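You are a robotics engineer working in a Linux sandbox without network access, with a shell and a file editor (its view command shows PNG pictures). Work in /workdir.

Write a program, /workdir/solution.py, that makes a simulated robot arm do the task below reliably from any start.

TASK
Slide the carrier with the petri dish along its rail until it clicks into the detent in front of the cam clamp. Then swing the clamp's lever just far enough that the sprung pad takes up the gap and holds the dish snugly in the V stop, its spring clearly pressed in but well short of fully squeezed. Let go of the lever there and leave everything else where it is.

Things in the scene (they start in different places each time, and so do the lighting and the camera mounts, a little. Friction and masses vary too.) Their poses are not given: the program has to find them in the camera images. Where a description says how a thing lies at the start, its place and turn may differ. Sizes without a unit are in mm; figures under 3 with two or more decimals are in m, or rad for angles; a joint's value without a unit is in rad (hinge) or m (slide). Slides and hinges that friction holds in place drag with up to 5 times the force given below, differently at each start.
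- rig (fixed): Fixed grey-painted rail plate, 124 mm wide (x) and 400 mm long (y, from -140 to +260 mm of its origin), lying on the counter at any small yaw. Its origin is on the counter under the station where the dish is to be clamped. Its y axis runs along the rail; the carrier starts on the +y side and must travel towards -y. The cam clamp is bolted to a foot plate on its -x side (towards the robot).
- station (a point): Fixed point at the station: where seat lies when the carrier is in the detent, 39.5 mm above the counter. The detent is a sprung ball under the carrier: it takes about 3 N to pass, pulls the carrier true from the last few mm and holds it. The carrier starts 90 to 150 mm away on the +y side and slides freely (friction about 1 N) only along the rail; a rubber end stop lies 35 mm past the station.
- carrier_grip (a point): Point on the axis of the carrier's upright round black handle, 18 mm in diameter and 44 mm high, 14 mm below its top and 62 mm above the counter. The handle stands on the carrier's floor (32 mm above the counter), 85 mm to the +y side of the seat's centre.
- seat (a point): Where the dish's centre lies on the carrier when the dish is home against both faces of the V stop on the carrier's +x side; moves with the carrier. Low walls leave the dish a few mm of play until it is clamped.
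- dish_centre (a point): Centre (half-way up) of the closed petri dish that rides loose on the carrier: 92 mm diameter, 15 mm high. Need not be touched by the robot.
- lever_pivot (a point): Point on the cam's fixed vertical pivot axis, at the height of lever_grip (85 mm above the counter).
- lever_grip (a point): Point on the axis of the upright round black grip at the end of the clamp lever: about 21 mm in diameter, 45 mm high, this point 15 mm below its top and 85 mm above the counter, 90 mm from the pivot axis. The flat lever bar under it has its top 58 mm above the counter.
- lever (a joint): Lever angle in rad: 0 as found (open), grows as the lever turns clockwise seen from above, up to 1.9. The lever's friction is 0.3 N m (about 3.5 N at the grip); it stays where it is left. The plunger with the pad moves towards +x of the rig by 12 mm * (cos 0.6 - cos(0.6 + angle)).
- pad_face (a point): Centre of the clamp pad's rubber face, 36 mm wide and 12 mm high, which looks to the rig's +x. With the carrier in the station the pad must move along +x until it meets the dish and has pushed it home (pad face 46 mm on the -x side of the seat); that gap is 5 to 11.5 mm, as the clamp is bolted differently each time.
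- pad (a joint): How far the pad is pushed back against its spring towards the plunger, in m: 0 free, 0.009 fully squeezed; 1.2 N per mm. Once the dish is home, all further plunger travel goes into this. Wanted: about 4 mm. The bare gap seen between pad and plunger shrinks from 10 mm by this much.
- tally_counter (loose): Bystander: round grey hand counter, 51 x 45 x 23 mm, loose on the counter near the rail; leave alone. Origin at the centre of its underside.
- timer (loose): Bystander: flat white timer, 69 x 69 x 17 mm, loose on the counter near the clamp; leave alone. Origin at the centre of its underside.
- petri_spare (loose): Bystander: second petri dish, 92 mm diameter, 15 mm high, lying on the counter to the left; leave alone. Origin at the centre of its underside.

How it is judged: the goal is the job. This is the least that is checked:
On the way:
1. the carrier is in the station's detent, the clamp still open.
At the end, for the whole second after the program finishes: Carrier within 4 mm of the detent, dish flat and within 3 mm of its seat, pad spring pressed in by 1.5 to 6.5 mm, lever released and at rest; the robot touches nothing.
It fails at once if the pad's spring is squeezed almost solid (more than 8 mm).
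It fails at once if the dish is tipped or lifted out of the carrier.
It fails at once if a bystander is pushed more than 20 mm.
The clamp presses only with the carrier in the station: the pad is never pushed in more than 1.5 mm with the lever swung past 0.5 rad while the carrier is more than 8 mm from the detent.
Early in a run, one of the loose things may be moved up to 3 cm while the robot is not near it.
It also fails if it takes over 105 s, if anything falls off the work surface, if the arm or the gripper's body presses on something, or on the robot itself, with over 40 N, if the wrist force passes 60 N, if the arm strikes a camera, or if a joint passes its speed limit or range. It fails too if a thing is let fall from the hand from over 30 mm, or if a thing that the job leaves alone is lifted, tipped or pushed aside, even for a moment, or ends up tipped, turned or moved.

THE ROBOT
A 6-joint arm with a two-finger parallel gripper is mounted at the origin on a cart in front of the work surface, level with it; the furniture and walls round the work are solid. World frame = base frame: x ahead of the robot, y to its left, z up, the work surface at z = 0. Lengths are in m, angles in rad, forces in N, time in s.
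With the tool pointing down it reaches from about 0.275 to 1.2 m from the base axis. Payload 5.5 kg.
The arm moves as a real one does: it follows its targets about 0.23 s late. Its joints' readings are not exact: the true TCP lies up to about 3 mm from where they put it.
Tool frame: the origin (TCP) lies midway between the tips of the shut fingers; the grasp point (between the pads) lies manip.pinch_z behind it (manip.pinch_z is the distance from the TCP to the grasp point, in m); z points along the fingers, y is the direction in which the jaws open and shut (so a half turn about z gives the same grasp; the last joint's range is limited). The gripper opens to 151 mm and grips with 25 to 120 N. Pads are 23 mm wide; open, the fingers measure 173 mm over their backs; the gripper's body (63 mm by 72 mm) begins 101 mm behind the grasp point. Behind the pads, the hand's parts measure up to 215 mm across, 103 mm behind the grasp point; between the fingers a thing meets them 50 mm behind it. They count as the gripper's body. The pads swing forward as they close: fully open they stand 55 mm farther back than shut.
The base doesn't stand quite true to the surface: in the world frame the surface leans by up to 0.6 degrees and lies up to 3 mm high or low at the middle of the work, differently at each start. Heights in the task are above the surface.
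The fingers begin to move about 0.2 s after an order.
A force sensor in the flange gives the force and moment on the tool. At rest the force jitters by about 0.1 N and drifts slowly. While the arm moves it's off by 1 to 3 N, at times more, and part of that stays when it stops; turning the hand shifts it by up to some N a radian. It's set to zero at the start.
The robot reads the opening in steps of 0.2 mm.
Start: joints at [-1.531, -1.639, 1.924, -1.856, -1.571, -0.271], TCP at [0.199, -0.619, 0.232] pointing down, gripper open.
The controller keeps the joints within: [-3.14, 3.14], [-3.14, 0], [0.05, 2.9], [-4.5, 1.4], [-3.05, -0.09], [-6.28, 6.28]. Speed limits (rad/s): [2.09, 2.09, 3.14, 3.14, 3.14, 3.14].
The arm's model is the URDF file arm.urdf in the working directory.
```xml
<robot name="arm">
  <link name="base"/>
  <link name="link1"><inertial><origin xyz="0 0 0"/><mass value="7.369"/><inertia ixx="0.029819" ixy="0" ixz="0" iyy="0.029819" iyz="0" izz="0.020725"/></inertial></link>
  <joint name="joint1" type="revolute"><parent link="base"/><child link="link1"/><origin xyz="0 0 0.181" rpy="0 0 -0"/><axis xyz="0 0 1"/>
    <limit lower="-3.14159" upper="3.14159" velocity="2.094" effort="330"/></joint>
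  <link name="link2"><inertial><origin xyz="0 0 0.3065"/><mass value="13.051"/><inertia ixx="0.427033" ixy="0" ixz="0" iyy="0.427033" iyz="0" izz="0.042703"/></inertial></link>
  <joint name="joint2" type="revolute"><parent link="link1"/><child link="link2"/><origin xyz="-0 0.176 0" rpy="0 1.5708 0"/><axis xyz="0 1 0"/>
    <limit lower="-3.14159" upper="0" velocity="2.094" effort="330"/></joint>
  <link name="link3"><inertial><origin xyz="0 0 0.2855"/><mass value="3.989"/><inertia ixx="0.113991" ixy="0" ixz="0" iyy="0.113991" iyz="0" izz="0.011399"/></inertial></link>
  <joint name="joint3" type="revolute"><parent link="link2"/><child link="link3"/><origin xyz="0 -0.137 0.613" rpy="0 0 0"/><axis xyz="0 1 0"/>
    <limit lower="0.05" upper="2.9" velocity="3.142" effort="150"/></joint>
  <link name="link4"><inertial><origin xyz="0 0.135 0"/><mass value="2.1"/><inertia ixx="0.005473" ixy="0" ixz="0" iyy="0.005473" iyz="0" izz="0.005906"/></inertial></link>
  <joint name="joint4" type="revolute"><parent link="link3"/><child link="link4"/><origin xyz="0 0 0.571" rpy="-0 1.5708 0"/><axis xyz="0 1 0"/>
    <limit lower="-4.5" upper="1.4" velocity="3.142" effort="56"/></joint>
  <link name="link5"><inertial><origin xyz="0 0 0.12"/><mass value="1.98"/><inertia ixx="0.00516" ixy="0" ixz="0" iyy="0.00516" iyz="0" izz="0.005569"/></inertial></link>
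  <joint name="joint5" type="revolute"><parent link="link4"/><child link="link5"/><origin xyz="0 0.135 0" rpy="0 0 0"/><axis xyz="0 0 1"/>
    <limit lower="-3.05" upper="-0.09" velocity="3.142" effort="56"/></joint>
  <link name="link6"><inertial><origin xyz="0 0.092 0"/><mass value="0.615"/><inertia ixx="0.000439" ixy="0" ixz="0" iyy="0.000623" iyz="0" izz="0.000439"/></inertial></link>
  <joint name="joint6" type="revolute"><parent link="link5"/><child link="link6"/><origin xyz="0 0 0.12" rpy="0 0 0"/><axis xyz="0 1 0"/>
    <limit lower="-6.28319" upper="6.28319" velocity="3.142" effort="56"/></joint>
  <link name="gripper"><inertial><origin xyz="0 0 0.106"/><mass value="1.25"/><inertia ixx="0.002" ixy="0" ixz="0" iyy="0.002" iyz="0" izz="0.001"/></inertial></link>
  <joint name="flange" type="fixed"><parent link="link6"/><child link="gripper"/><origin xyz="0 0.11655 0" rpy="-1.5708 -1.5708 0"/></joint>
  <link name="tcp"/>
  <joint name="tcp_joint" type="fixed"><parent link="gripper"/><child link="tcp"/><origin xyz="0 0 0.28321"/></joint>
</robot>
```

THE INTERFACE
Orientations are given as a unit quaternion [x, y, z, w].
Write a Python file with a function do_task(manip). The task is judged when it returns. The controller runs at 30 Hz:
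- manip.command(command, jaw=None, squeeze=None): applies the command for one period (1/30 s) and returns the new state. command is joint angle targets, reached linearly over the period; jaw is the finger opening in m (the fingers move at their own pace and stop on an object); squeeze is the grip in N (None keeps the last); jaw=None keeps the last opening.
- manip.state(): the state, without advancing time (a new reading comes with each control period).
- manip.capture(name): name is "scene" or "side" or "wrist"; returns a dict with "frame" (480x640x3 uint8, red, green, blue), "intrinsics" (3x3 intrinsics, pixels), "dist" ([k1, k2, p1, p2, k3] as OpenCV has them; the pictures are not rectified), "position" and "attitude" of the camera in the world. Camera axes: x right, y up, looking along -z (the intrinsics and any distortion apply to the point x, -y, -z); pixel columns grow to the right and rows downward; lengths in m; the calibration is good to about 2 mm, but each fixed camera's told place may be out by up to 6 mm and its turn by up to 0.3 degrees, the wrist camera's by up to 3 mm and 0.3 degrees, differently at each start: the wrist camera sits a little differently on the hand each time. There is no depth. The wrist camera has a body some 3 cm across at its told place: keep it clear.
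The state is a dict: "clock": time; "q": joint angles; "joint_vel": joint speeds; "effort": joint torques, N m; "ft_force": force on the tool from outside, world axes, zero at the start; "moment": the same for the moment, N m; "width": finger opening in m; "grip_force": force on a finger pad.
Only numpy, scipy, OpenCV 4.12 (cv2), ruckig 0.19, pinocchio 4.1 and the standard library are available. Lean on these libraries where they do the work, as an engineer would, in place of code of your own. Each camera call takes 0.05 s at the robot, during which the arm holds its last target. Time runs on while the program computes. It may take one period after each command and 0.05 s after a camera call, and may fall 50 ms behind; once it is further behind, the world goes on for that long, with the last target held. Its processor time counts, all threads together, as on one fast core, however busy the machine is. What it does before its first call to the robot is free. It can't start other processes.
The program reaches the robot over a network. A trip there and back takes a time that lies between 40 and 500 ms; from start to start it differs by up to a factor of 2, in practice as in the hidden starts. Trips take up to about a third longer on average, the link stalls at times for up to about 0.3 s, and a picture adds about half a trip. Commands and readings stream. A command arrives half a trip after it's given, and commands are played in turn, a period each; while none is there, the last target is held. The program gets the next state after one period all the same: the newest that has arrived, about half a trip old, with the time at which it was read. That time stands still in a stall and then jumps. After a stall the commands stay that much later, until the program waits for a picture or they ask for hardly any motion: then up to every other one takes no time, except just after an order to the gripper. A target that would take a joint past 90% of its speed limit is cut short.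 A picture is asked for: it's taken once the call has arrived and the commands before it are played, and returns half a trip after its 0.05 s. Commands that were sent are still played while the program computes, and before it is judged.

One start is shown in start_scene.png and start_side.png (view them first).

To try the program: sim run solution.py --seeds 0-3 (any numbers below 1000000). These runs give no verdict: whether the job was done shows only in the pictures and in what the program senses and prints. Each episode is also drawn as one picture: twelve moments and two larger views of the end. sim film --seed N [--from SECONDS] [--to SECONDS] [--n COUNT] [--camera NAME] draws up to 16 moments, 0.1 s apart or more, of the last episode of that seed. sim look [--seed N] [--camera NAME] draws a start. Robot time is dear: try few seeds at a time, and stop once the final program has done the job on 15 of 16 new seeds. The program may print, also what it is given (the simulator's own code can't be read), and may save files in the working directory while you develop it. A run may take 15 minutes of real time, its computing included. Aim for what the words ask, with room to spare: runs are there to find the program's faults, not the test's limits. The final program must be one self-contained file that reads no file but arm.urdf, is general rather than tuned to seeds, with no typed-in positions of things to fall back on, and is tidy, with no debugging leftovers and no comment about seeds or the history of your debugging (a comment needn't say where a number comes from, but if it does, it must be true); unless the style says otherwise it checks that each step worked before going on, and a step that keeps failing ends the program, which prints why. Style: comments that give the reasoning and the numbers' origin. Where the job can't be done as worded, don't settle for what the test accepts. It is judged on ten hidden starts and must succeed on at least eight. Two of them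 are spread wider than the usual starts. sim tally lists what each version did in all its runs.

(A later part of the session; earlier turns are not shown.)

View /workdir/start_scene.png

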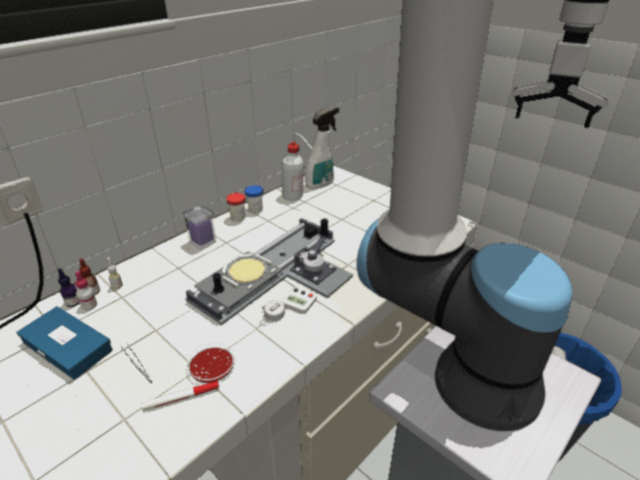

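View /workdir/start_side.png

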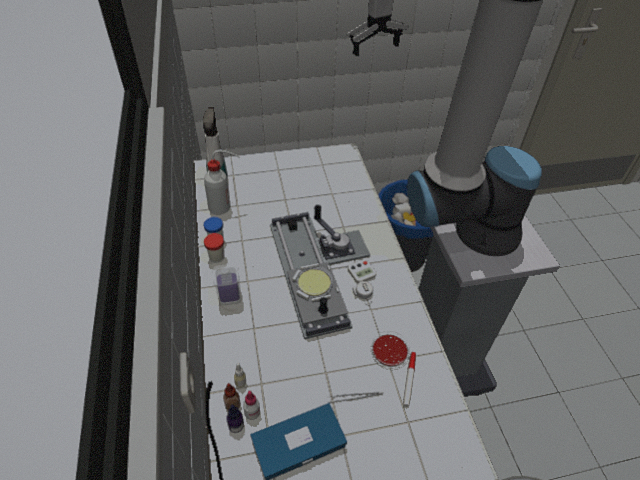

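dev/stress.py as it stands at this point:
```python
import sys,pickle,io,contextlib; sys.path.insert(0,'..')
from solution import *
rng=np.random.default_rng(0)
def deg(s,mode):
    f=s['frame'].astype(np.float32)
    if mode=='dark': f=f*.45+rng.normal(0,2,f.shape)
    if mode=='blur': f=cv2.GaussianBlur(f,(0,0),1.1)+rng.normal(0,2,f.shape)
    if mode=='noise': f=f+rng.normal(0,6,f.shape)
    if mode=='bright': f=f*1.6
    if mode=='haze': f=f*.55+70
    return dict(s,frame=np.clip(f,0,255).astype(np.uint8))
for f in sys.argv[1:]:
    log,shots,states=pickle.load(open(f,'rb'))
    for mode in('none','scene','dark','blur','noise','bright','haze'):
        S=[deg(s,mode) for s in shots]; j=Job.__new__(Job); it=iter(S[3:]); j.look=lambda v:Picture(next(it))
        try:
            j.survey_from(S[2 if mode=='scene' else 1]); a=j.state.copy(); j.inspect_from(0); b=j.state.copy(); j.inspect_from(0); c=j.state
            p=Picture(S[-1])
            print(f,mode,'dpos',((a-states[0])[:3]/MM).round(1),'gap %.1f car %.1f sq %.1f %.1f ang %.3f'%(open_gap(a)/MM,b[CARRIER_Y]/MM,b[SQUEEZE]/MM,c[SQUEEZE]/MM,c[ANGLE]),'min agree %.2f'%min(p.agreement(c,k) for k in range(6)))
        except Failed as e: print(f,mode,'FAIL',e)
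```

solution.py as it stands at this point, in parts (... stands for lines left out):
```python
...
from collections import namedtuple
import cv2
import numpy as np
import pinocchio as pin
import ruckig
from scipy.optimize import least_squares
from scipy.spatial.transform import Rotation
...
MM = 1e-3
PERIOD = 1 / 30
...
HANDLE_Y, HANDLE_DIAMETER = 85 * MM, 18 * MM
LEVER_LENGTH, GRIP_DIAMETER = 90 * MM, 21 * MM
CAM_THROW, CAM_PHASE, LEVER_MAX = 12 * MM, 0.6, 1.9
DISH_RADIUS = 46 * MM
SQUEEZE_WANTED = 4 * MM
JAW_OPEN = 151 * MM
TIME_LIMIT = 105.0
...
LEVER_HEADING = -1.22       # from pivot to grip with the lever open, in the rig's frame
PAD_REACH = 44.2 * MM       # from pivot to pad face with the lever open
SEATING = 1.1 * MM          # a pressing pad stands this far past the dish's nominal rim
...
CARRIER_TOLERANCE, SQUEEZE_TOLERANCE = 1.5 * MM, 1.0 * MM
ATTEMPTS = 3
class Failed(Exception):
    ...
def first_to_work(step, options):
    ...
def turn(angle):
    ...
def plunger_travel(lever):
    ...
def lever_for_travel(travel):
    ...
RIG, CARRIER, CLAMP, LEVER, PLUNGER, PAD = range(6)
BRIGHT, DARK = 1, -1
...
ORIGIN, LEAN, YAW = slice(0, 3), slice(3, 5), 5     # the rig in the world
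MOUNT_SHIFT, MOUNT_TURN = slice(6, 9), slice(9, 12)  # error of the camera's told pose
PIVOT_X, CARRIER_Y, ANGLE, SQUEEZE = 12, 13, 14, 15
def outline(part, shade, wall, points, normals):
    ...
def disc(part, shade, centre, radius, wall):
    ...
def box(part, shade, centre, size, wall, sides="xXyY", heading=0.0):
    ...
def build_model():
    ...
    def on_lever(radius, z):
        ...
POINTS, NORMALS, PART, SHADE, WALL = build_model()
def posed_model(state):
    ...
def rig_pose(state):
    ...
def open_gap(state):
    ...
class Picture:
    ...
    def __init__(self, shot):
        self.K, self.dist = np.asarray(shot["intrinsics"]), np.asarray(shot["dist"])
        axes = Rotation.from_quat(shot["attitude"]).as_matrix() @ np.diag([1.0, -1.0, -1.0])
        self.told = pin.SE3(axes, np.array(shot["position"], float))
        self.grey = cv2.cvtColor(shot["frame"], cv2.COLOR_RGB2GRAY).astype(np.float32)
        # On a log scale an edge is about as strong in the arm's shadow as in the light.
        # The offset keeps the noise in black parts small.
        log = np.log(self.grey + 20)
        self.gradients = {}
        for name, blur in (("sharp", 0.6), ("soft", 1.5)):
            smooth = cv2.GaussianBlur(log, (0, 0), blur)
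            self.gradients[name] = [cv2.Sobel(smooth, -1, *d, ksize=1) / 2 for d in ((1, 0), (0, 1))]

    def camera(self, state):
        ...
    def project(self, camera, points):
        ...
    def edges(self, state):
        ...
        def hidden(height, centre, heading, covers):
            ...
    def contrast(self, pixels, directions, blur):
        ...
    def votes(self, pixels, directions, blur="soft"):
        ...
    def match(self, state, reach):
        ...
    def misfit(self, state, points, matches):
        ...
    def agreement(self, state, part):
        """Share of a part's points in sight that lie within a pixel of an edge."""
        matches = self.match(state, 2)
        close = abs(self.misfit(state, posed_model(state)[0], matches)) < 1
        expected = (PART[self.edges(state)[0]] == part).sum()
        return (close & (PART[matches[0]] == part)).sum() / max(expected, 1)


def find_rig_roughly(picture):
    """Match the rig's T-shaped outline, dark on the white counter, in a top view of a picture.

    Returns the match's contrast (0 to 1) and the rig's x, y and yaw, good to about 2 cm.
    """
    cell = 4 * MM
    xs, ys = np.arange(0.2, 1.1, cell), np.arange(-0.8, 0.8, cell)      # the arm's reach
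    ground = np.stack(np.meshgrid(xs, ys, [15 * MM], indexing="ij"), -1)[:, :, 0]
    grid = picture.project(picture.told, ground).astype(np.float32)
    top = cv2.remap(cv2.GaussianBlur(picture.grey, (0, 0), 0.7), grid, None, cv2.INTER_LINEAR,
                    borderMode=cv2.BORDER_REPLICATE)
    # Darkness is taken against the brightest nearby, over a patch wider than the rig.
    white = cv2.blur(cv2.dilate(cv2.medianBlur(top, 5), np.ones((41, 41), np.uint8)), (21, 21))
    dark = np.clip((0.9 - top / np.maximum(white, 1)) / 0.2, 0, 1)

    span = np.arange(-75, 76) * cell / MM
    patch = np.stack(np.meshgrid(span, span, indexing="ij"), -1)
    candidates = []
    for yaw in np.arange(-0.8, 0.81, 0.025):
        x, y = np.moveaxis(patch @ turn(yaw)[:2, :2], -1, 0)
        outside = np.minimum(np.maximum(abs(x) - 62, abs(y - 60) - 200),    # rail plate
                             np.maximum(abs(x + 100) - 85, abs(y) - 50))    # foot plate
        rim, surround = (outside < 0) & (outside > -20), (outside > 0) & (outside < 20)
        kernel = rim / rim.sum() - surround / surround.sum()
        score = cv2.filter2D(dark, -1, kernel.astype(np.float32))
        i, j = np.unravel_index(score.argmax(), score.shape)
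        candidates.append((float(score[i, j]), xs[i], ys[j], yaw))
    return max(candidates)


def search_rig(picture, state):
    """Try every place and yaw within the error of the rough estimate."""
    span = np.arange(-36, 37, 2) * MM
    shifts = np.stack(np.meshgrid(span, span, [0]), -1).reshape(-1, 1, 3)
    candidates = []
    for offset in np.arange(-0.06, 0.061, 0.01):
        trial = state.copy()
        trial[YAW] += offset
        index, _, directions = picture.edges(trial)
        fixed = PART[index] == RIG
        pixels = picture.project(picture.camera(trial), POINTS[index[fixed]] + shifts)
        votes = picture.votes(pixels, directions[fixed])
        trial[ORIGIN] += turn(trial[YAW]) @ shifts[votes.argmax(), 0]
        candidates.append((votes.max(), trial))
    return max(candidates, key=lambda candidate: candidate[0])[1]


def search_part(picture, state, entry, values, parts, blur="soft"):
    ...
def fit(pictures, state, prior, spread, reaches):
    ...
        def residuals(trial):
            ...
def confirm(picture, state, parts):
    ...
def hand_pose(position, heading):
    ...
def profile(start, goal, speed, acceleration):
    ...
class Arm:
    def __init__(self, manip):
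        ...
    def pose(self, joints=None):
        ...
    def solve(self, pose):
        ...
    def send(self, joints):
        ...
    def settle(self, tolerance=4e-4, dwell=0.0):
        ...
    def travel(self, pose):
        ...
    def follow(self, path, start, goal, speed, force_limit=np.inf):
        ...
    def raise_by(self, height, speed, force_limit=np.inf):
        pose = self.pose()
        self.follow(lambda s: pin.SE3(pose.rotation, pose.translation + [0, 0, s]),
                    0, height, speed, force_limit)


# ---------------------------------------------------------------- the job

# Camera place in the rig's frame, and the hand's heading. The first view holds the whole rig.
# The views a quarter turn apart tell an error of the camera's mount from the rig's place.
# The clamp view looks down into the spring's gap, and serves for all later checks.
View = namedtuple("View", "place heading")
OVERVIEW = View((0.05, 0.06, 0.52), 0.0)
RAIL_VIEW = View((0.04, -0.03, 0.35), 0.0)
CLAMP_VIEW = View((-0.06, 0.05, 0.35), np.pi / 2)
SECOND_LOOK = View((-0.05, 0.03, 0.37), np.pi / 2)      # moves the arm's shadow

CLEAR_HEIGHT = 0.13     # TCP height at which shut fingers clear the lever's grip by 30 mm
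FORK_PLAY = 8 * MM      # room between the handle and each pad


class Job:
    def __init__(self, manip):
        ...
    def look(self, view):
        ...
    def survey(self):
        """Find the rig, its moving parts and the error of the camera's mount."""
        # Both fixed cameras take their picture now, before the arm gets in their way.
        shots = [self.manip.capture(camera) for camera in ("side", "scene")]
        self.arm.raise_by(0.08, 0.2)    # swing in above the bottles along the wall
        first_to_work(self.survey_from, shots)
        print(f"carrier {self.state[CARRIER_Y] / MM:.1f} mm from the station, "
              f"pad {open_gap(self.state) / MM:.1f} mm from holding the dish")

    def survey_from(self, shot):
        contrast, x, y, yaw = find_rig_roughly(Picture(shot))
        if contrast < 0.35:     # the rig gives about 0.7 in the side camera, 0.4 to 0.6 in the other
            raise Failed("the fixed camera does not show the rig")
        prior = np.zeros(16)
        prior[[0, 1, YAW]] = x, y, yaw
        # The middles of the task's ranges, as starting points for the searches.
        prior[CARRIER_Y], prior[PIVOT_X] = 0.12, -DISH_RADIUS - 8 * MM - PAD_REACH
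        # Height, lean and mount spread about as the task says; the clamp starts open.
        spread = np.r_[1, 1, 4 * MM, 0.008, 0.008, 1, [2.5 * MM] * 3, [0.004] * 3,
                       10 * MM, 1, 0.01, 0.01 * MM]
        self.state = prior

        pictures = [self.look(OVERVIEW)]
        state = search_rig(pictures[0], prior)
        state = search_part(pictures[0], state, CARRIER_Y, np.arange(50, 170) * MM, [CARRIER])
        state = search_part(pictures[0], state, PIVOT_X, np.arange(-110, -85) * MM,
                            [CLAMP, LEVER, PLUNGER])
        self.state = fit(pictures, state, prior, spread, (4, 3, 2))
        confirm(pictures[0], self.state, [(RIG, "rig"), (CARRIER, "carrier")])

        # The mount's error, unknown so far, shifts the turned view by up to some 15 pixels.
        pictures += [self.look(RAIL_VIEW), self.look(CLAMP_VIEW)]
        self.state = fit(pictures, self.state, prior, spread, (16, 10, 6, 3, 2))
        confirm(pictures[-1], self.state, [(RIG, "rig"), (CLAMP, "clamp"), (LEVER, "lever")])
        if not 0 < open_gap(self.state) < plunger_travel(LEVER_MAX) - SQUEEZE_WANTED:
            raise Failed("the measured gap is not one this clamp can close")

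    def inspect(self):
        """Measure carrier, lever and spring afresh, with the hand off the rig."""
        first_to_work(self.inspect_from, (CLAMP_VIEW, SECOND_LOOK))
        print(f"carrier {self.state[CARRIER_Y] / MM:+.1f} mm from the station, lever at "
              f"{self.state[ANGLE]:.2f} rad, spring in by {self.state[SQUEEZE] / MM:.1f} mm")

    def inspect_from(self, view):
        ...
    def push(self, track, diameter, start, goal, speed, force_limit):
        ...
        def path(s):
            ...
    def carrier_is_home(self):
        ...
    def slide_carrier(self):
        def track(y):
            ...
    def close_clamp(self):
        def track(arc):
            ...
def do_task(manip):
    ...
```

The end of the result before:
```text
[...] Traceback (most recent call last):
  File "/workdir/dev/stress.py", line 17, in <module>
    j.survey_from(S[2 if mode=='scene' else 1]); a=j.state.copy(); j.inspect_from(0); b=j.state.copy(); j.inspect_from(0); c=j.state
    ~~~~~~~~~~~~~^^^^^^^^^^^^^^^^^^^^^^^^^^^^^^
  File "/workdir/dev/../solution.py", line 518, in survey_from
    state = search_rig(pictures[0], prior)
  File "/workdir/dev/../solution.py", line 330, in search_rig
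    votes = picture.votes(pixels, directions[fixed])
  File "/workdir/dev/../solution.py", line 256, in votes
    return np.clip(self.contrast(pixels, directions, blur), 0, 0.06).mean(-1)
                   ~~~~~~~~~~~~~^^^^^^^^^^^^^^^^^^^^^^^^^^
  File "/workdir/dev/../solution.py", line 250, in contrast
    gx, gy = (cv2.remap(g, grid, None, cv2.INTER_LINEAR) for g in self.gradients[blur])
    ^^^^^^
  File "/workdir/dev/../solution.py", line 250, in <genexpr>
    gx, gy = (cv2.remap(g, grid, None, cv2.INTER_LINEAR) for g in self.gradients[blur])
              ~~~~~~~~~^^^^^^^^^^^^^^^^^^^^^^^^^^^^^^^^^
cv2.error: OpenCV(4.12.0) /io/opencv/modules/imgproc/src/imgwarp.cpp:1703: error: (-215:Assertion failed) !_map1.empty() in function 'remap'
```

```bash
cd /workdir/dev; cat > rough.py <<'E'
import sys,pickle,glob; sys.path.insert(0,'..')
from solution import *
sets=[]
for f in sorted(glob.glob('r_*.pkl')):
    log,shots,states=pickle.load(open(f,'rb')); fx=[s for s in shots if s['position'][2]>.65]
    sets+= [(f,s,states[0][[0,1,5]]) for s in fx]
o=pickle.load(open('p1.pkl','rb')); sets+=[('p1',o[i],[.574,-.168,-.19]) for i in(1,0)]
o=pickle.load(open('s1.pkl','rb')); sets+=[('s1',o[i],[.625,-.032,.035]) for i in(1,0)]
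def rough(picture,true,ims):
    cell = 4 * MM
    xs, ys = np.arange(0.2, 1.1, cell), np.arange(-0.8, 0.8, cell)
    ground = np.stack(np.meshgrid(xs, ys, [15 * MM], indexing="ij"), -1)[:, :, 0]
    grid = picture.project(picture.told, ground).astype(np.float32)
    top = cv2.remap(cv2.GaussianBlur(picture.grey, (0, 0), 0.7), grid, None, cv2.INTER_LINEAR,borderMode=cv2.BORDER_REPLICATE)
    white = cv2.blur(cv2.dilate(cv2.medianBlur(top, 5), np.ones((41, 41), np.uint8)), (21, 21))
    dark = np.clip((A - top / np.maximum(white, 1)) / B, 0, 1); ims.append(np.vstack([top,dark*255]))
    span = np.arange(-75, 76) * cell / MM
    patch = np.stack(np.meshgrid(span, span, indexing="ij"), -1); S=[]
    for yaw in np.arange(-0.8, 0.81, 0.025):
        x, y = np.moveaxis(patch @ turn(yaw)[:2, :2], -1, 0)
        outside = np.minimum(np.maximum(abs(x) - 62, abs(y - 60) - 200),np.maximum(abs(x + 100) - 85, abs(y) - 50))
        rim, surround = (outside < 0) & (outside > -20), (outside > 0) & (outside < 20)
        S.append(cv2.filter2D(dark, -1, (rim / rim.sum() - surround / surround.sum()).astype(np.float32)))
    S=np.array(S); S[:,xs<X0]=0; k,i,j=np.unravel_index(S.argmax(),S.shape); far=np.hypot(xs[:,None]-true[0],ys-true[1])>.06
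    return '%.2f err %4d %4d %5.2f false %.2f'%(S.max(),(xs[i]-true[0])/MM,(ys[j]-true[1])/MM,-.8+k*.025-true[2],S.max(0)[far].max())
A,B,X0=map(float,sys.argv[1:4]); ims=[]
for f,s,t in sets:
    print(f,'side ' if s['position'][2]>.9 else 'scene',rough(Picture(s),t,ims),'| haze',rough(Picture(dict(s,frame=(s['frame']*.55+70).astype(np.uint8))),t,[]))
cv2.imwrite('t.png',np.vstack([np.hstack(ims[i:i+4]) for i in(0,4,8)]))
E
python3 rough.py .9 .2 0
```

View /workdir/dev/t.png

```text
r_690629.pkl side  0.60 err    6    4  0.02 false 0.55 | haze 0.54 err  486  272 -0.15 false 0.54
r_690629.pkl scene 0.54 err -413  296 -0.15 false 0.54 | haze 0.51 err  -29    4 -0.00 false 0.32
r_705368.pkl side  0.69 err    2   10  0.02 false 0.45 | haze 0.51 err    2   10  0.02 false 0.41
r_705368.pkl scene 0.58 err  -13    6  0.02 false 0.51 | haze 0.57 err  -13    6 -0.00 false 0.56
r_710208.pkl side  0.71 err    9   15  0.01 false 0.45 | haze 0.46 err    5   11 -0.02 false 0.40
r_711082.pkl side  0.71 err    0   16  0.02 false 0.54 | haze 0.34 err   -3   12 -0.01 false 0.34
r_711082.pkl scene 0.64 err  -11   12  0.02 false 0.39 | haze 0.60 err  -11    8 -0.01 false 0.32
r_715771.pkl side  0.73 err   -3    9  0.00 false 0.51 | haze 0.59 err   -3    5  0.00 false 0.41
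r_722559.pkl side  0.72 err   -4    9  0.01 false 0.44 | haze 0.50 err   -4    5  0.01 false 0.36
r_722559.pkl scene 0.54 err  -16    9  0.01 false 0.43 | haze 0.52 err  -20    5 -0.02 false 0.47
p1 side  0.68 err   -5   16 -0.01 false 0.56 | haze 0.40 err -357  384  0.19 false 0.40
p1 scene 0.56 err -373  432  0.19 false 0.56 | haze 0.49 err -373  356  0.19 false 0.49
s1 side  0.72 err    0    8 -0.01 false 0.56 | haze 0.47 err  283  104 -0.04 false 0.47
s1 scene 0.58 err  -12    8  0.02 false 0.53 | haze 0.59 err  -12    8 -0.01 false 0.57
[ WARN:0@13.596] global loadsave.cpp:1063 imwrite_ Unsupported depth image for selected encoder is fallbacked to CV_8U.
```

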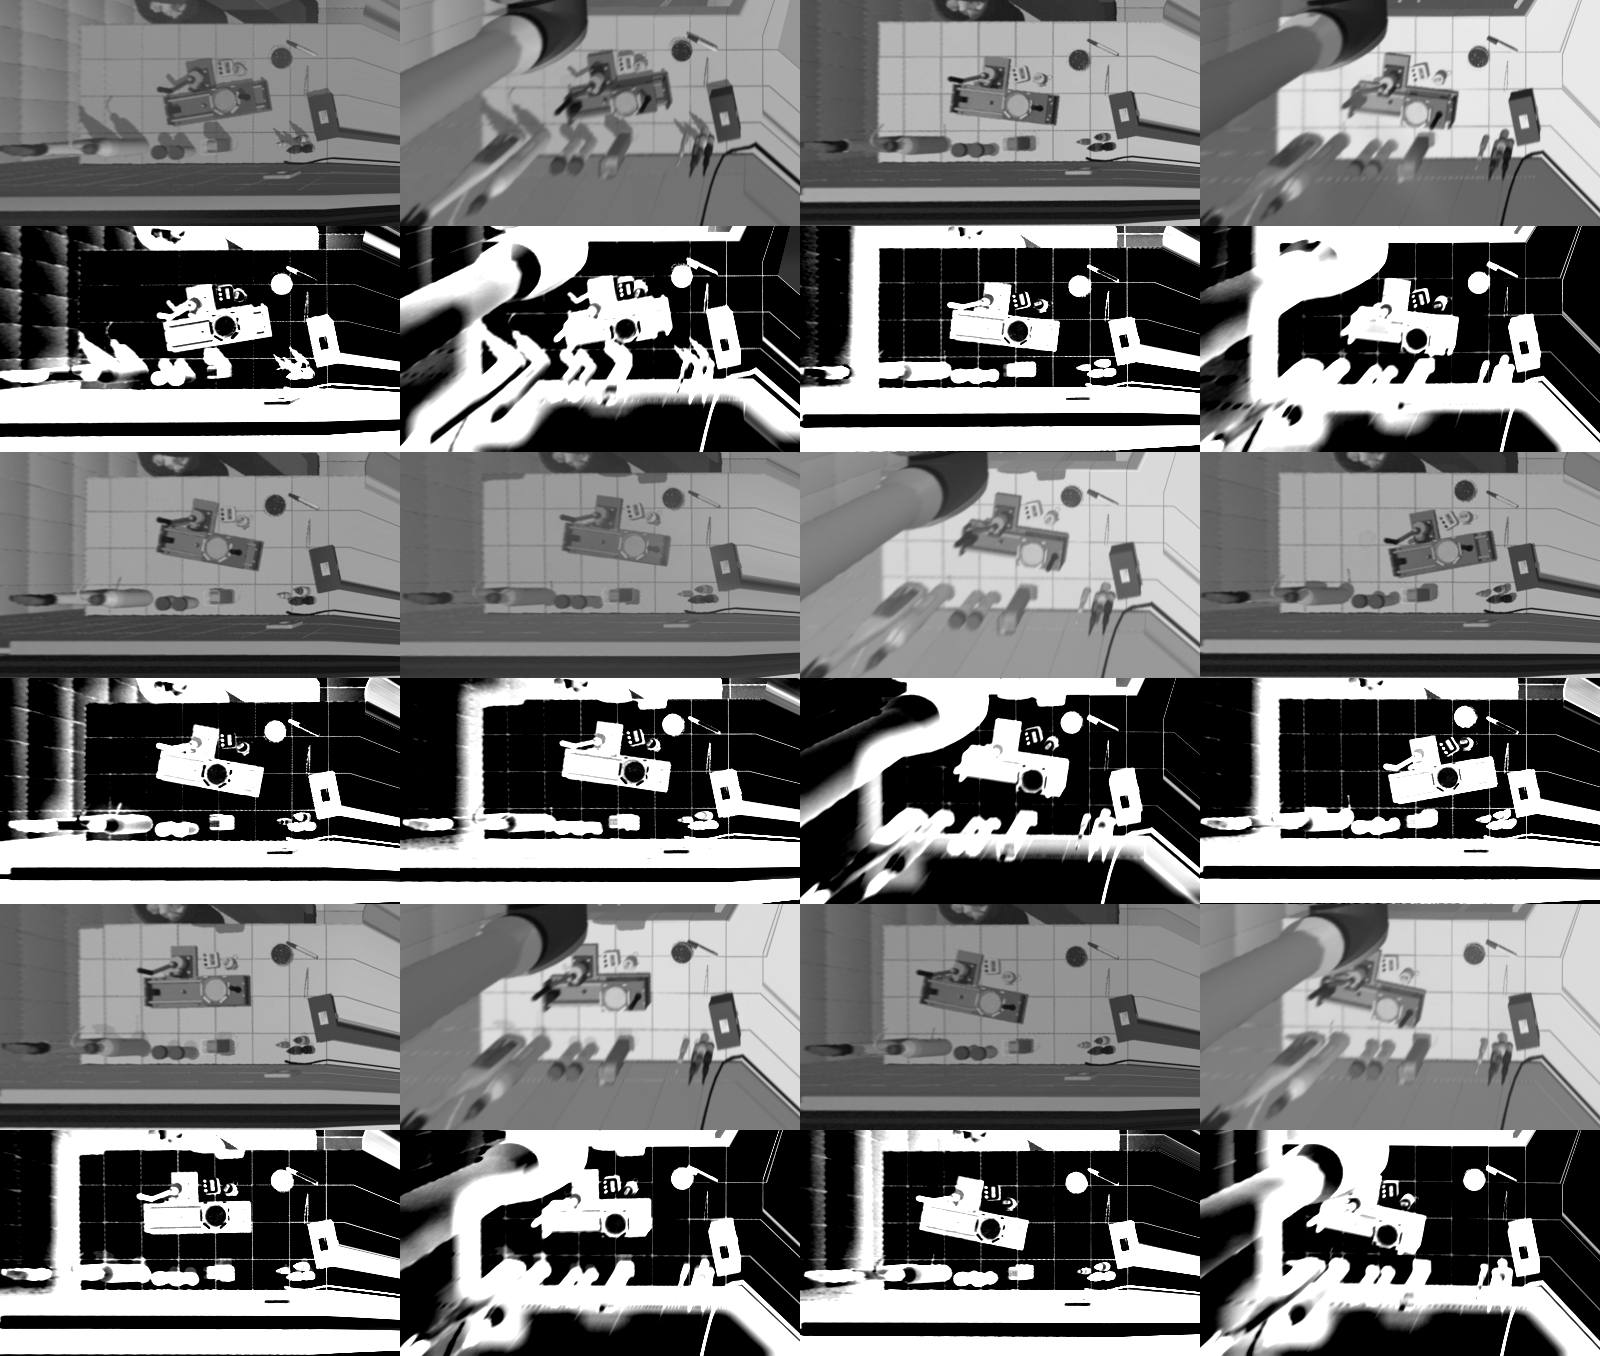

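```bash
cd /workdir; python3 - <<'E'
s=open('solution.py').read()
def rep(a,b):
    global s
    assert s.count(a)==1,a
    s=s.replace(a,b)
a=s.index("def find_rig_roughly"); b=s.index("def search_rig")
s=s[:a]+'''def find_rig_roughly(pictures):
    """Match the rig's T-shaped outline and the dish in top views of the fixed cameras' pictures.

    Walls and the robot's own body also look like dark bands, but they fall in different places
    in the two top views and carry no yellow dish. So a cell counts only as far as both agree.
    Returns the match's score (0 to 1.5) and the rig's x, y and yaw, good to about 2 cm.
    """
    cell = 4 * MM
    xs, ys = np.arange(0.2, 1.1, cell), np.arange(-0.8, 0.8, cell)      # the arm's reach

    def top_view(picture, image, height):
        plane = np.stack(np.meshgrid(xs, ys, [height], indexing="ij"), -1)[:, :, 0]
        grid = picture.project(picture.told, plane).astype(np.float32)
        return cv2.remap(cv2.GaussianBlur(image, (0, 0), 0.7), grid, None, cv2.INTER_LINEAR,
                         borderMode=cv2.BORDER_REPLICATE)

    dark = yellow = 1
    for picture in pictures:
        # Darkness is taken against the brightest nearby, over a patch wider than the rig.
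        top = top_view(picture, picture.grey, 15 * MM)
        white = cv2.blur(cv2.dilate(cv2.medianBlur(top, 5), np.ones((41, 41), np.uint8)), (21, 21))
        dark = np.minimum(dark, np.clip((0.92 - top / np.maximum(white, 1)) / 0.15, 0, 1))
        # The tint is taken against the picture's median, which is the light's own.
        red, green, blue = cv2.split(top_view(picture, picture.colour, 40 * MM))
        tint = (np.minimum(red, green) - blue) / (green + 20)
        yellow = np.minimum(yellow, np.clip((tint - np.median(tint) - 0.04) / 0.08, 0, 1))

    def weigh(image, inside, around):
        kernel = inside / inside.sum() - around / around.sum()
        return cv2.filter2D(image, -1, kernel.astype(np.float32))

    span = np.arange(-75, 76) * cell / MM
    patch = np.stack(np.meshgrid(span, span, indexing="ij"), -1)
    candidates = []
    for yaw in np.arange(-0.7, 0.71, 0.025):
        x, y = np.moveaxis(patch @ turn(yaw)[:2, :2], -1, 0)
        off_rig = np.minimum(np.maximum(abs(x) - 62, abs(y - 60) - 200),    # rail plate
                             np.maximum(abs(x + 100) - 85, abs(y) - 50))    # foot plate
        off_dish = np.hypot(x, y - np.clip(y, 90, 150)) - 46                # wherever it may start
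        score = (weigh(dark, (off_rig < 0) & (off_rig > -20), (off_rig > 0) & (off_rig < 20))
                 + weigh(yellow, off_dish < 0, (off_dish > 0) & (off_dish < 20)))
        i, j = np.unravel_index(score.argmax(), score.shape)
        candidates.append((float(score[i, j]), xs[i], ys[j], yaw))
    return max(candidates)


'''+s[b:]
rep('''        self.grey = cv2.cvtColor(shot["frame"], cv2.COLOR_RGB2GRAY).astype(np.float32)
''','''        self.colour = shot["frame"].astype(np.float32)
        self.grey = cv2.cvtColor(self.colour, cv2.COLOR_RGB2GRAY)
''')
a=s.index("        # Both fixed cameras take their"); b=s.index("        prior = np.zeros(16)")
s=s[:a]+'''        fixed = [Picture(self.manip.capture(camera)) for camera in ("side", "scene")]
        score, x, y, yaw = find_rig_roughly(fixed)
        if score < 0.6:
            raise Failed("the fixed cameras do not show the rig")
'''+s[b:]
rep('''        self.state = prior

        pictures = [self.look(OVERVIEW)]
''','''        self.arm.raise_by(0.08, 0.2)    # swing in above the bottles along the wall
        first_to_work(lambda view: self.survey_from(view, prior, spread), OVERVIEWS)
        print(f"carrier {self.state[CARRIER_Y] / MM:.1f} mm from the station, "
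              f"pad {open_gap(self.state) / MM:.1f} mm from holding the dish")

    def survey_from(self, overview, prior, spread):
        self.state = prior
        pictures = [self.look(overview)]
''')
rep('''OVERVIEW = View((0.05, 0.06, 0.52), 0.0)
RAIL_VIEW = View((0.04, -0.03, 0.35), 0.0)
CLAMP_VIEW = View((-0.06, 0.05, 0.35), np.pi / 2)
SECOND_LOOK = View((-0.05, 0.03, 0.37), np.pi / 2)      # moves the arm's shadow
''','''# The second view of a pair is for another try, with the arm's shadow somewhere else.
OVERVIEWS = View((0.05, 0.06, 0.52), 0.0), View((0.03, 0.09, 0.55), 0.0)
RAIL_VIEW = View((0.04, -0.03, 0.35), 0.0)
CLAMP_VIEWS = View((-0.06, 0.05, 0.35), np.pi / 2), View((-0.05, 0.03, 0.37), np.pi / 2)
''')
rep('''# The clamp view looks down into the spring's gap, and serves for all later checks.
View = namedtuple("View", "place heading")
''','''# The clamp view looks down into the spring's gap, and serves for all later checks.
''')
rep('''# Camera place in the rig's frame, and the hand's heading. The first view holds the whole rig.
''','''View = namedtuple("View", "place heading")      # of camera and hand, in the rig's frame

# The overview holds the whole rig.
''')
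rep("self.look(CLAMP_VIEW)]","self.look(CLAMP_VIEWS[0])]")
rep("(CLAMP_VIEW, SECOND_LOOK))","CLAMP_VIEWS)")
open('solution.py','w').write(s)
E
cd dev; cat > rough2.py <<'E'
import sys,pickle,glob,time; sys.path.insert(0,'..')
src=open('../solution.py').read().replace("        i, j = np.unravel_index(score.argmax(), score.shape)","        ALL.append(score); i, j = np.unravel_index(score.argmax(), score.shape)")
ALL=[]; exec(src)
sets=[]
for f in sorted(glob.glob('r_*.pkl')):
    log,shots,states=pickle.load(open(f,'rb')); fx=[s for s in shots if s['position'][2]>.65]
    if len(fx)==2: sets.append((f,fx,states[0][[0,1,5]]))
for f,t in(('p1',[.574,-.168,-.19]),('s1',[.625,-.032,.035]),('s2',[.562,-.027,-.18]),('s3',[.62,.115,.18])): sets.append((f,pickle.load(open(f+'.pkl','rb'))[:2],t))
xs, ys = np.arange(0.2, 1.1, .004), np.arange(-0.8, 0.8, .004)
for f,fx,t in sets:
    o=f[:8].ljust(8)
    for g in(lambda a:a,lambda a:a*.55+70,lambda a:a*.45,lambda a:a*1.4,lambda a:a*[1.1,1,.8]):
        ALL.clear(); t0=time.time(); r=find_rig_roughly([Picture(dict(s,frame=np.clip(g(s['frame']*1.),0,255).astype(np.uint8))) for s in fx])
        far=np.hypot(xs[:,None]-t[0],ys-t[1])>.1
        o+=' | %.2f/%.2f %3d %3d %5.2f'%(r[0],np.max(ALL,0)[far].max(),(r[1]-t[0])/MM,(r[2]-t[1])/MM,r[3]-t[2])
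    print(o,'%.2f'%(time.time()-t0))
E
python3 rough2.py
```

```text
r_690629 | 0.85/0.58   2   8  0.02 | 0.67/0.48 -13  -7 -0.08 | 0.84/0.58   2   8  0.02 | 0.85/0.58   2   8  0.02 | 0.83/0.58   2   8  0.02 0.89
r_705368 | 1.14/0.56  -1   6 -0.00 | 1.01/0.54  -1   6 -0.00 | 1.13/0.55  -1   6 -0.00 | 1.06/0.58  -9   2 -0.03 | 1.12/0.55  -1   6 -0.00 0.88
r_711082 | 1.14/0.50  -3   8 -0.01 | 0.77/0.39  -7   8 -0.03 | 1.13/0.50  -3   8 -0.01 | 1.10/0.49  -7   4 -0.03 | 1.12/0.49  -3   8 -0.01 0.72
r_722559 | 1.16/0.59  -8   5 -0.02 | 1.00/0.50  -8   5 -0.02 | 1.15/0.58  -8   5 -0.02 | 1.12/0.57 -12   5 -0.02 | 1.14/0.56  -8   5 -0.02 0.69
p1       | 1.06/0.52 -13   4 -0.06 | 0.87/0.54 -17   0 -0.06 | 1.05/0.52 -13   4 -0.06 | 1.04/0.57 -17   0 -0.06 | 1.04/0.52 -13   4 -0.06 0.75
s1       | 1.16/0.54   0   4 -0.01 | 0.99/0.50  -4   4 -0.03 | 1.15/0.53   0   4 -0.01 | 1.13/0.56  -4   4 -0.03 | 1.14/0.52   0   4 -0.01 0.94
s2       | 0.94/0.59  -5   7 -0.07 | 0.80/0.53  -5   7 -0.07 | 0.94/0.59  -5   7 -0.07 | 0.92/0.52  -5   7 -0.07 | 0.93/0.59  -5   7 -0.07 0.96
s3       | 1.12/0.52  -3   5 -0.00 | 1.01/0.54  -3   5 -0.00 | 1.11/0.52  -3   5 -0.00 | 1.06/0.58 -11   1 -0.05 | 1.10/0.52  -3   5 -0.00 0.95
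```

```bash
cd /workdir; sed -i 's/np.arange(-0.06, 0.061, 0.01)/np.arange(-0.12, 0.121, 0.012)/; s/        if score < 0.6:/        if score < 0.62:    # the rig scores about 1, walls and other things up to 0.6/' solution.py
cd dev; python3 - <<'E'
s=open('stress.py').read()
s=s.replace("'scene',","'tint',").replace("    if mode=='haze'","    if mode=='tint': f=f*[.85,1,1.1]\n    if mode=='haze'")
s=s.replace("j.survey_from(S[2 if mode=='scene' else 1]);","j.manip=j.arm=type('A',(),dict(capture=lambda s,n:S[1 if n=='side' else 2],raise_by=lambda *a:0))(); sys.stdout=io.StringIO(); j.survey(); sys.stdout=sys.__stdout__;")
s=s.replace("print(f,mode,'FAIL',e)","sys.stdout=sys.__stdout__; print(f,mode,'FAIL',e)")
open('stress.py','w').write(s)
E
for f in r_711082.pkl r_690629.pkl r_705368.pkl r_722559.pkl; do OMP_NUM_THREADS=1 python3 stress.py $f > $f.txt & done; wait; cat r_*.txt; sed -n '385,$p' ../solution.py; awk 'length>102' ../solution.py
```

```text
r_690629.pkl none dpos [0. 0. 0.] gap 10.0 car 0.1 sq 0.3 3.7 ang 1.293 min agree 0.87
r_690629.pkl tint dpos [-0. -0.  0.] gap 10.0 car 0.1 sq 0.3 3.7 ang 1.294 min agree 0.87
r_690629.pkl dark dpos [-0. -0. -0.] gap 10.0 car 0.1 sq 0.3 3.7 ang 1.293 min agree 0.86
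r_690629.pkl blur dpos [-0.1 -0.1 -0.1] gap 9.9 car 0.1 sq 0.3 3.8 ang 1.296 min agree 0.75
r_690629.pkl noise dpos [-0.  0.  0.] gap 10.0 car 0.1 sq 0.3 3.7 ang 1.294 min agree 0.87
r_690629.pkl bright dpos [-0.1  0.1 -0.1] gap 9.9 car 0.0 sq 0.3 3.7 ang 1.295 min agree 0.81
r_690629.pkl haze dpos [ 0.  0. -0.] gap 10.0 car 0.1 sq 0.3 3.7 ang 1.293 min agree 0.86
r_705368.pkl none dpos [ 0. -0.  0.] gap 11.9 car 0.1 sq 0.1 3.9 ang 1.455 min agree 0.91
r_705368.pkl tint dpos [-0.  0.  0.] gap 11.9 car 0.1 sq 0.1 3.9 ang 1.455 min agree 0.91
r_705368.pkl dark dpos [-0. -0.  0.] gap 11.9 car 0.0 sq 0.1 3.9 ang 1.455 min agree 0.91
r_705368.pkl blur dpos [ 0.  -0.  -0.1] gap 11.9 car 0.1 sq 0.1 3.9 ang 1.457 min agree 0.82
r_705368.pkl noise dpos [-0. -0. -0.] gap 11.9 car 0.0 sq 0.1 3.9 ang 1.455 min agree 0.91
r_705368.pkl bright FAIL the fixed cameras do not show the rig
r_705368.pkl haze dpos [-0.  0.  0.] gap 11.9 car 0.1 sq 0.1 3.9 ang 1.454 min agree 0.91
r_711082.pkl none dpos [-0.  0.  0.] gap 9.6 car 0.0 sq 0.0 3.5 ang 1.256 min agree 0.88
r_711082.pkl tint dpos [-0.  0.  0.] gap 9.6 car 0.0 sq 0.0 3.5 ang 1.256 min agree 0.88
r_711082.pkl dark dpos [-0.  0. -0.] gap 9.6 car 0.0 sq 0.1 3.6 ang 1.256 min agree 0.88
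r_711082.pkl blur dpos [ 0.  -0.  -0.1] gap 9.6 car 0.0 sq 0.0 3.5 ang 1.256 min agree 0.73
r_711082.pkl noise dpos [-0.  0. -0.] gap 9.6 car 0.0 sq 0.0 3.6 ang 1.256 min agree 0.85
r_711082.pkl bright dpos [-0.   0.   0.1] gap 9.6 car -0.0 sq 0.1 3.6 ang 1.257 min agree 0.88
r_711082.pkl haze dpos [-0.  0.  0.] gap 9.6 car 0.0 sq 0.1 3.6 ang 1.257 min agree 0.65
r_722559.pkl none dpos [-0.  0.  0.] gap 9.4 car 0.0 sq 0.1 3.6 ang 1.231 min agree 0.88
r_722559.pkl tint dpos [-0.  0.  0.] gap 9.4 car 0.0 sq 0.1 3.6 ang 1.231 min agree 0.88
r_722559.pkl dark dpos [-0.  0.  0.] gap 9.4 car 0.0 sq 0.1 3.6 ang 1.231 min agree 0.82
r_722559.pkl blur dpos [ 0.   0.  -0.1] gap 9.4 car 0.1 sq 0.1 3.6 ang 1.231 min agree 0.82
r_722559.pkl noise dpos [-0.  0.  0.] gap 9.4 car 0.0 sq 0.1 3.6 ang 1.231 min agree 0.88
r_722559.pkl bright dpos [-0.   0.1  0.1] gap 9.4 car 0.1 sq 0.1 3.6 ang 1.232 min agree 0.85
r_722559.pkl haze dpos [-0.  0.  0.] gap 9.4 car 0.0 sq 0.1 3.6 ang 1.231 min agree 0.85
    """Refuse a fit in which a part that matters does not lie on the picture's edges."""
    for part, name in parts:
        share = picture.agreement(state, part)
        if share < 0.4:
            raise Failed(f"cannot make out the {name} (only {share:.0%} of its edges match)")


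# ---------------------------------------------------------------- the arm

def hand_pose(position, heading):
    """Tool pointing down, its x axis (the camera's side) at the heading, its jaws across that."""
    return pin.SE3(turn(heading) @ np.diag([1.0, -1.0, -1.0]), np.array(position, float))


def profile(start, goal, speed, acceleration):
    """Jerk-limited samples from start to goal, one for each control period."""
    count = len(start)
    request, trajectory = ruckig.InputParameter(count), ruckig.Trajectory(count)
    request.current_position, request.target_position = list(start), list(goal)
    request.max_velocity = [speed] * count
    request.max_acceleration = [acceleration] * count
    request.max_jerk = [6 * acceleration] * count
    request.synchronization = ruckig.Synchronization.Phase
    ruckig.Ruckig(count).calculate(request, trajectory)
    times = np.linspace(0, trajectory.duration, int(trajectory.duration / PERIOD) + 2)[1:]
    return [np.array(trajectory.at_time(t)[0]) for t in times]


class Arm:
    def __init__(self, manip):
        self.manip = manip
        self.model = pin.buildModelFromUrdf("arm.urdf")
        self.data, self.tcp = self.model.createData(), self.model.getFrameId("tcp")
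        self.state = manip.state()
        self.target = np.array(self.state["q"], float)
        self.jaw = JAW_OPEN

    def pose(self, joints=None):
        pin.framesForwardKinematics(self.model, self.data, self.target if joints is None else joints)
        return self.data.oMf[self.tcp].copy()

    def solve(self, pose):
        """Newton steps from the present target, short enough to stay on the same branch."""
        joints = self.target.copy()
        for _ in range(100):
            error = pin.log6(self.pose(joints).actInv(pose)).vector
            if np.linalg.norm(error) < 1e-6:
                if np.all((joints > self.model.lowerPositionLimit)
                          & (joints < self.model.upperPositionLimit)):
                    return joints
                break
            step = np.linalg.solve(
                pin.computeFrameJacobian(self.model, self.data, joints, self.tcp), error)
            joints += step * min(1, 0.3 / abs(step).max())
        raise Failed(f"the arm cannot reach {pose.translation.round(3)}")

    def send(self, joints):
        # A firm grip setting keeps a finger from being pushed open by the lever's drag.
        self.target = joints
        self.state = self.manip.command(joints, jaw=self.jaw, squeeze=80)

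    def settle(self, tolerance=4e-4, dwell=0.0):
        """Wait until the readings, which come late, show arm and fingers at their targets."""
        for _ in range(round(dwell / PERIOD)):
            self.send(self.target)
        for _ in range(120):
            self.send(self.target)
            if (abs(self.state["q"] - self.target).max() < tolerance
                    and abs(self.state["width"] - self.jaw) < 2 * MM):
                return
        raise Failed("the arm or the fingers did not reach their target")

    def travel(self, pose):
        """A move through free space, at about half the slowest joint's speed limit."""
        for joints in profile(self.target, self.solve(pose), 1.1, 2.5):
            self.send(joints)

    def follow(self, path, start, goal, speed, force_limit=np.inf):
        """Move along path(s), s in m; back off and fail if the force changes too much.

        The sensor's zero shifts with the hand's pose, so the force is taken from the start.
        """
        zero = np.array(self.state["ft_force"])
        for (s,) in profile([start], [goal], speed, 4 * speed):
            self.send(self.solve(path(s)))
            force = np.linalg.norm(self.state["ft_force"] - zero)
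            if force > force_limit:
                for joints in profile(self.target, self.state["q"], 0.5, 2.5):
                    self.send(joints)
                raise Failed(f"the hand met {force:.0f} N of resistance")

    def raise_by(self, height, speed, force_limit=np.inf):
        pose = self.pose()
        self.follow(lambda s: pin.SE3(pose.rotation, pose.translation + [0, 0, s]),
                    0, height, speed, force_limit)


# ---------------------------------------------------------------- the job

View = namedtuple("View", "place heading")      # of camera and hand, in the rig's frame

# The overview holds the whole rig.
# The views a quarter turn apart tell an error of the camera's mount from the rig's place.
# The clamp view looks down into the spring's gap, and serves for all later checks.
# The second view of a pair is for another try, with the arm's shadow somewhere else.
OVERVIEWS = View((0.05, 0.06, 0.52), 0.0), View((0.03, 0.09, 0.55), 0.0)
RAIL_VIEW = View((0.04, -0.03, 0.35), 0.0)
CLAMP_VIEWS = View((-0.06, 0.05, 0.35), np.pi / 2), View((-0.05, 0.03, 0.37), np.pi / 2)

CLEAR_HEIGHT = 0.13     # TCP height at which shut fingers clear the lever's grip by 30 mm
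FORK_PLAY = 8 * MM      # room between the handle and each pad


class Job:
    def __init__(self, manip):
        self.manip, self.arm = manip, Arm(manip)
        self.state = np.zeros(16)
        wrist = Picture(manip.capture("wrist"))
        self.camera_on_hand = self.arm.pose().actInv(wrist.told).translation.copy()

    def look(self, view):
        pose = hand_pose(view.place, view.heading)
        pose.translation = pose.translation - pose.rotation @ self.camera_on_hand
        self.arm.jaw = JAW_OPEN
        self.arm.travel(rig_pose(self.state) * pose)
        self.arm.settle()
        return Picture(self.manip.capture("wrist"))

    def survey(self):
        """Find the rig, its moving parts and the error of the camera's mount."""
        fixed = [Picture(self.manip.capture(camera)) for camera in ("side", "scene")]
        score, x, y, yaw = find_rig_roughly(fixed)
        if score < 0.62:    # the rig scores about 1, walls and other things up to 0.6
            raise Failed("the fixed cameras do not show the rig")
        prior = np.zeros(16)
        prior[[0, 1, YAW]] = x, y, yaw
        # The middles of the task's ranges, as starting points for the searches.
        prior[CARRIER_Y], prior[PIVOT_X] = 0.12, -DISH_RADIUS - 8 * MM - PAD_REACH
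        # Height, lean and mount spread about as the task says; the clamp starts open.
        spread = np.r_[1, 1, 4 * MM, 0.008, 0.008, 1, [2.5 * MM] * 3, [0.004] * 3,
                       10 * MM, 1, 0.01, 0.01 * MM]
        self.arm.raise_by(0.08, 0.2)    # swing in above the bottles along the wall
        first_to_work(lambda view: self.survey_from(view, prior, spread), OVERVIEWS)
        print(f"carrier {self.state[CARRIER_Y] / MM:.1f} mm from the station, "
              f"pad {open_gap(self.state) / MM:.1f} mm from holding the dish")

    def survey_from(self, overview, prior, spread):
        self.state = prior
        pictures = [self.look(overview)]
        state = search_rig(pictures[0], prior)
        state = search_part(pictures[0], state, CARRIER_Y, np.arange(50, 170) * MM, [CARRIER])
        state = search_part(pictures[0], state, PIVOT_X, np.arange(-110, -85) * MM,
                            [CLAMP, LEVER, PLUNGER])
        self.state = fit(pictures, state, prior, spread, (4, 3, 2))
        confirm(pictures[0], self.state, [(RIG, "rig"), (CARRIER, "carrier")])

        # The mount's error, unknown so far, shifts the turned view by up to some 15 pixels.
        pictures += [self.look(RAIL_VIEW), self.look(CLAMP_VIEWS[0])]
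        self.state = fit(pictures, self.state, prior, spread, (16, 10, 6, 3, 2))
        confirm(pictures[-1], self.state, [(RIG, "rig"), (CLAMP, "clamp"), (LEVER, "lever")])
        if not 0 < open_gap(self.state) < plunger_travel(LEVER_MAX) - SQUEEZE_WANTED:
            raise Failed("the measured gap is not one this clamp can close")

    def inspect(self):
        """Measure carrier, lever and spring afresh, with the hand off the rig."""
        first_to_work(self.inspect_from, CLAMP_VIEWS)
        print(f"carrier {self.state[CARRIER_Y] / MM:+.1f} mm from the station, lever at "
              f"{self.state[ANGLE]:.2f} rad, spring in by {self.state[SQUEEZE] / MM:.1f} mm")

    def inspect_from(self, view):
        picture = self.look(view)
        state = search_part(picture, self.state, CARRIER_Y, np.arange(-36, 130) * MM, [CARRIER])
        state = search_part(picture, state, ANGLE, np.arange(0, LEVER_MAX, 0.01), [LEVER, PLUNGER])
        # Rig, mount and pivot are known from the survey, up to how well the arm repeats.
        spread = np.r_[[0.5 * MM] * 3, [0.001] * 3, [0.1 * MM] * 3, [2e-4] * 3,
                       0.1 * MM, 1, 1, 0.01 * MM]
        state = fit([picture], state, state, spread, (3, 2))
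        state = search_part(picture, state, SQUEEZE, np.arange(-1, 9, 0.2) * MM, [PAD], "sharp")
        spread[SQUEEZE] = 1
        state = fit([picture], state, state, spread, (2,))
        confirm(picture, state, [(RIG, "rig"), (CARRIER, "carrier"), (LEVER, "lever"), (PAD, "pad")])
        # With the dish home, all travel beyond the gap must show in the spring, and no more.
        expected = max(plunger_travel(state[ANGLE]) - open_gap(state), 0)
        if abs(state[SQUEEZE] - expected) > 1.5 * MM:
            raise Failed(f"the spring looks {state[SQUEEZE] / MM:.1f} mm in, but with the dish "
                         f"home it would be {expected / MM:.1f} mm")
        self.state = state

    def push(self, track, diameter, start, goal, speed, force_limit):
        """Straddle a handle, push it from start to goal (m along its track), and lift off.

        track(s) is the hand's pose in the rig's frame when centred on the handle at s.
        """
        arm, rig = self.arm, rig_pose(self.state)
        if arm.state["clock"] > TIME_LIMIT - 18:    # a push and its check take less than this
            raise Failed("no time is left for another push")

        def path(s):
            return rig * track(s)

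        depth = CLEAR_HEIGHT - track(start).translation[2]
        above = path(start)
        above.translation = above.translation + [0, 0, depth]
        arm.jaw = diameter + 2 * FORK_PLAY
        arm.travel(above)
        arm.settle()
        # The hand runs ahead of the handle by the play behind the pushing pad.
        lead = np.sign(goal - start) * (arm.state["width"] - diameter) / 2
        try:
            arm.raise_by(-depth, 0.05, force_limit=12)
            arm.settle()
            # The last 12 mm go slowly, so that nothing coasts on and the detent can catch.
            near = goal + lead - np.sign(lead) * min(12 * MM, abs(goal + lead - start) / 2)
            arm.follow(path, start, near, speed, force_limit)
            arm.follow(path, near, goal + lead, 0.015, force_limit)
            arm.settle(tolerance=6e-3, dwell=0.5)       # the joints give a little under load
            arm.follow(path, goal + lead, goal, 0.03)   # centre the fork: neither pad touches
        finally:
            arm.raise_by(CLEAR_HEIGHT - rig.actInv(arm.pose()).translation[2], 0.12)

    def carrier_is_home(self):
        return abs(self.state[CARRIER_Y]) < CARRIER_TOLERANCE

    def slide_carrier(self):
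        def track(y):
            # The fingertips stay 5 mm above the dish's lid and 24 mm below the handle's top.
            return hand_pose((0, y + HANDLE_Y, 52 * MM), 0.0)

        aim = 0.0
        for _ in range(ATTEMPTS):
            # Friction and detent come to about 8 N at most.
            self.push(track, HANDLE_DIAMETER, self.state[CARRIER_Y], aim, 0.06, force_limit=22)
            self.inspect()
            if self.carrier_is_home():
                return
            # A small miss is the arm's own error and would come again: aim off by as much.
            aim -= np.clip(self.state[CARRIER_Y], -3 * MM, 3 * MM)
        raise Failed("the carrier does not stay in the detent")

    def close_clamp(self):
        def track(arc):
            # The hand turns with the lever, so the pad always pushes square to it.
            # The fingertips stay 14 mm above the bar.
            heading = LEVER_HEADING - arc / LEVER_LENGTH
            grip = turn(heading) @ [LEVER_LENGTH, 0, 72 * MM] + [self.state[PIVOT_X], 0, 0]
            return hand_pose(grip, heading + np.pi)

        travel = open_gap(self.state) + SQUEEZE_WANTED
        for _ in range(ATTEMPTS):
            # The lever drags with up to 17.5 N.
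            self.push(track, GRIP_DIAMETER, self.state[ANGLE] * LEVER_LENGTH,
                      lever_for_travel(travel) * LEVER_LENGTH, 0.05, force_limit=35)
            self.inspect()
            if not self.carrier_is_home():
                raise Failed("the carrier left the detent while the clamp closed")
            shortfall = SQUEEZE_WANTED - self.state[SQUEEZE]
            if abs(shortfall) < SQUEEZE_TOLERANCE:
                return
            travel += np.clip(shortfall, -1.5 * MM, 1.5 * MM)   # bounded, to stay far from solid
        raise Failed("the lever does not stay at the wanted angle")


def do_task(manip):
    try:
        job = Job(manip)
        job.survey()
        job.slide_carrier()
        job.close_clamp()
        print("done: the dish is clamped in the station")
    except Failed as reason:
        print(f"stopped: {reason}")
```

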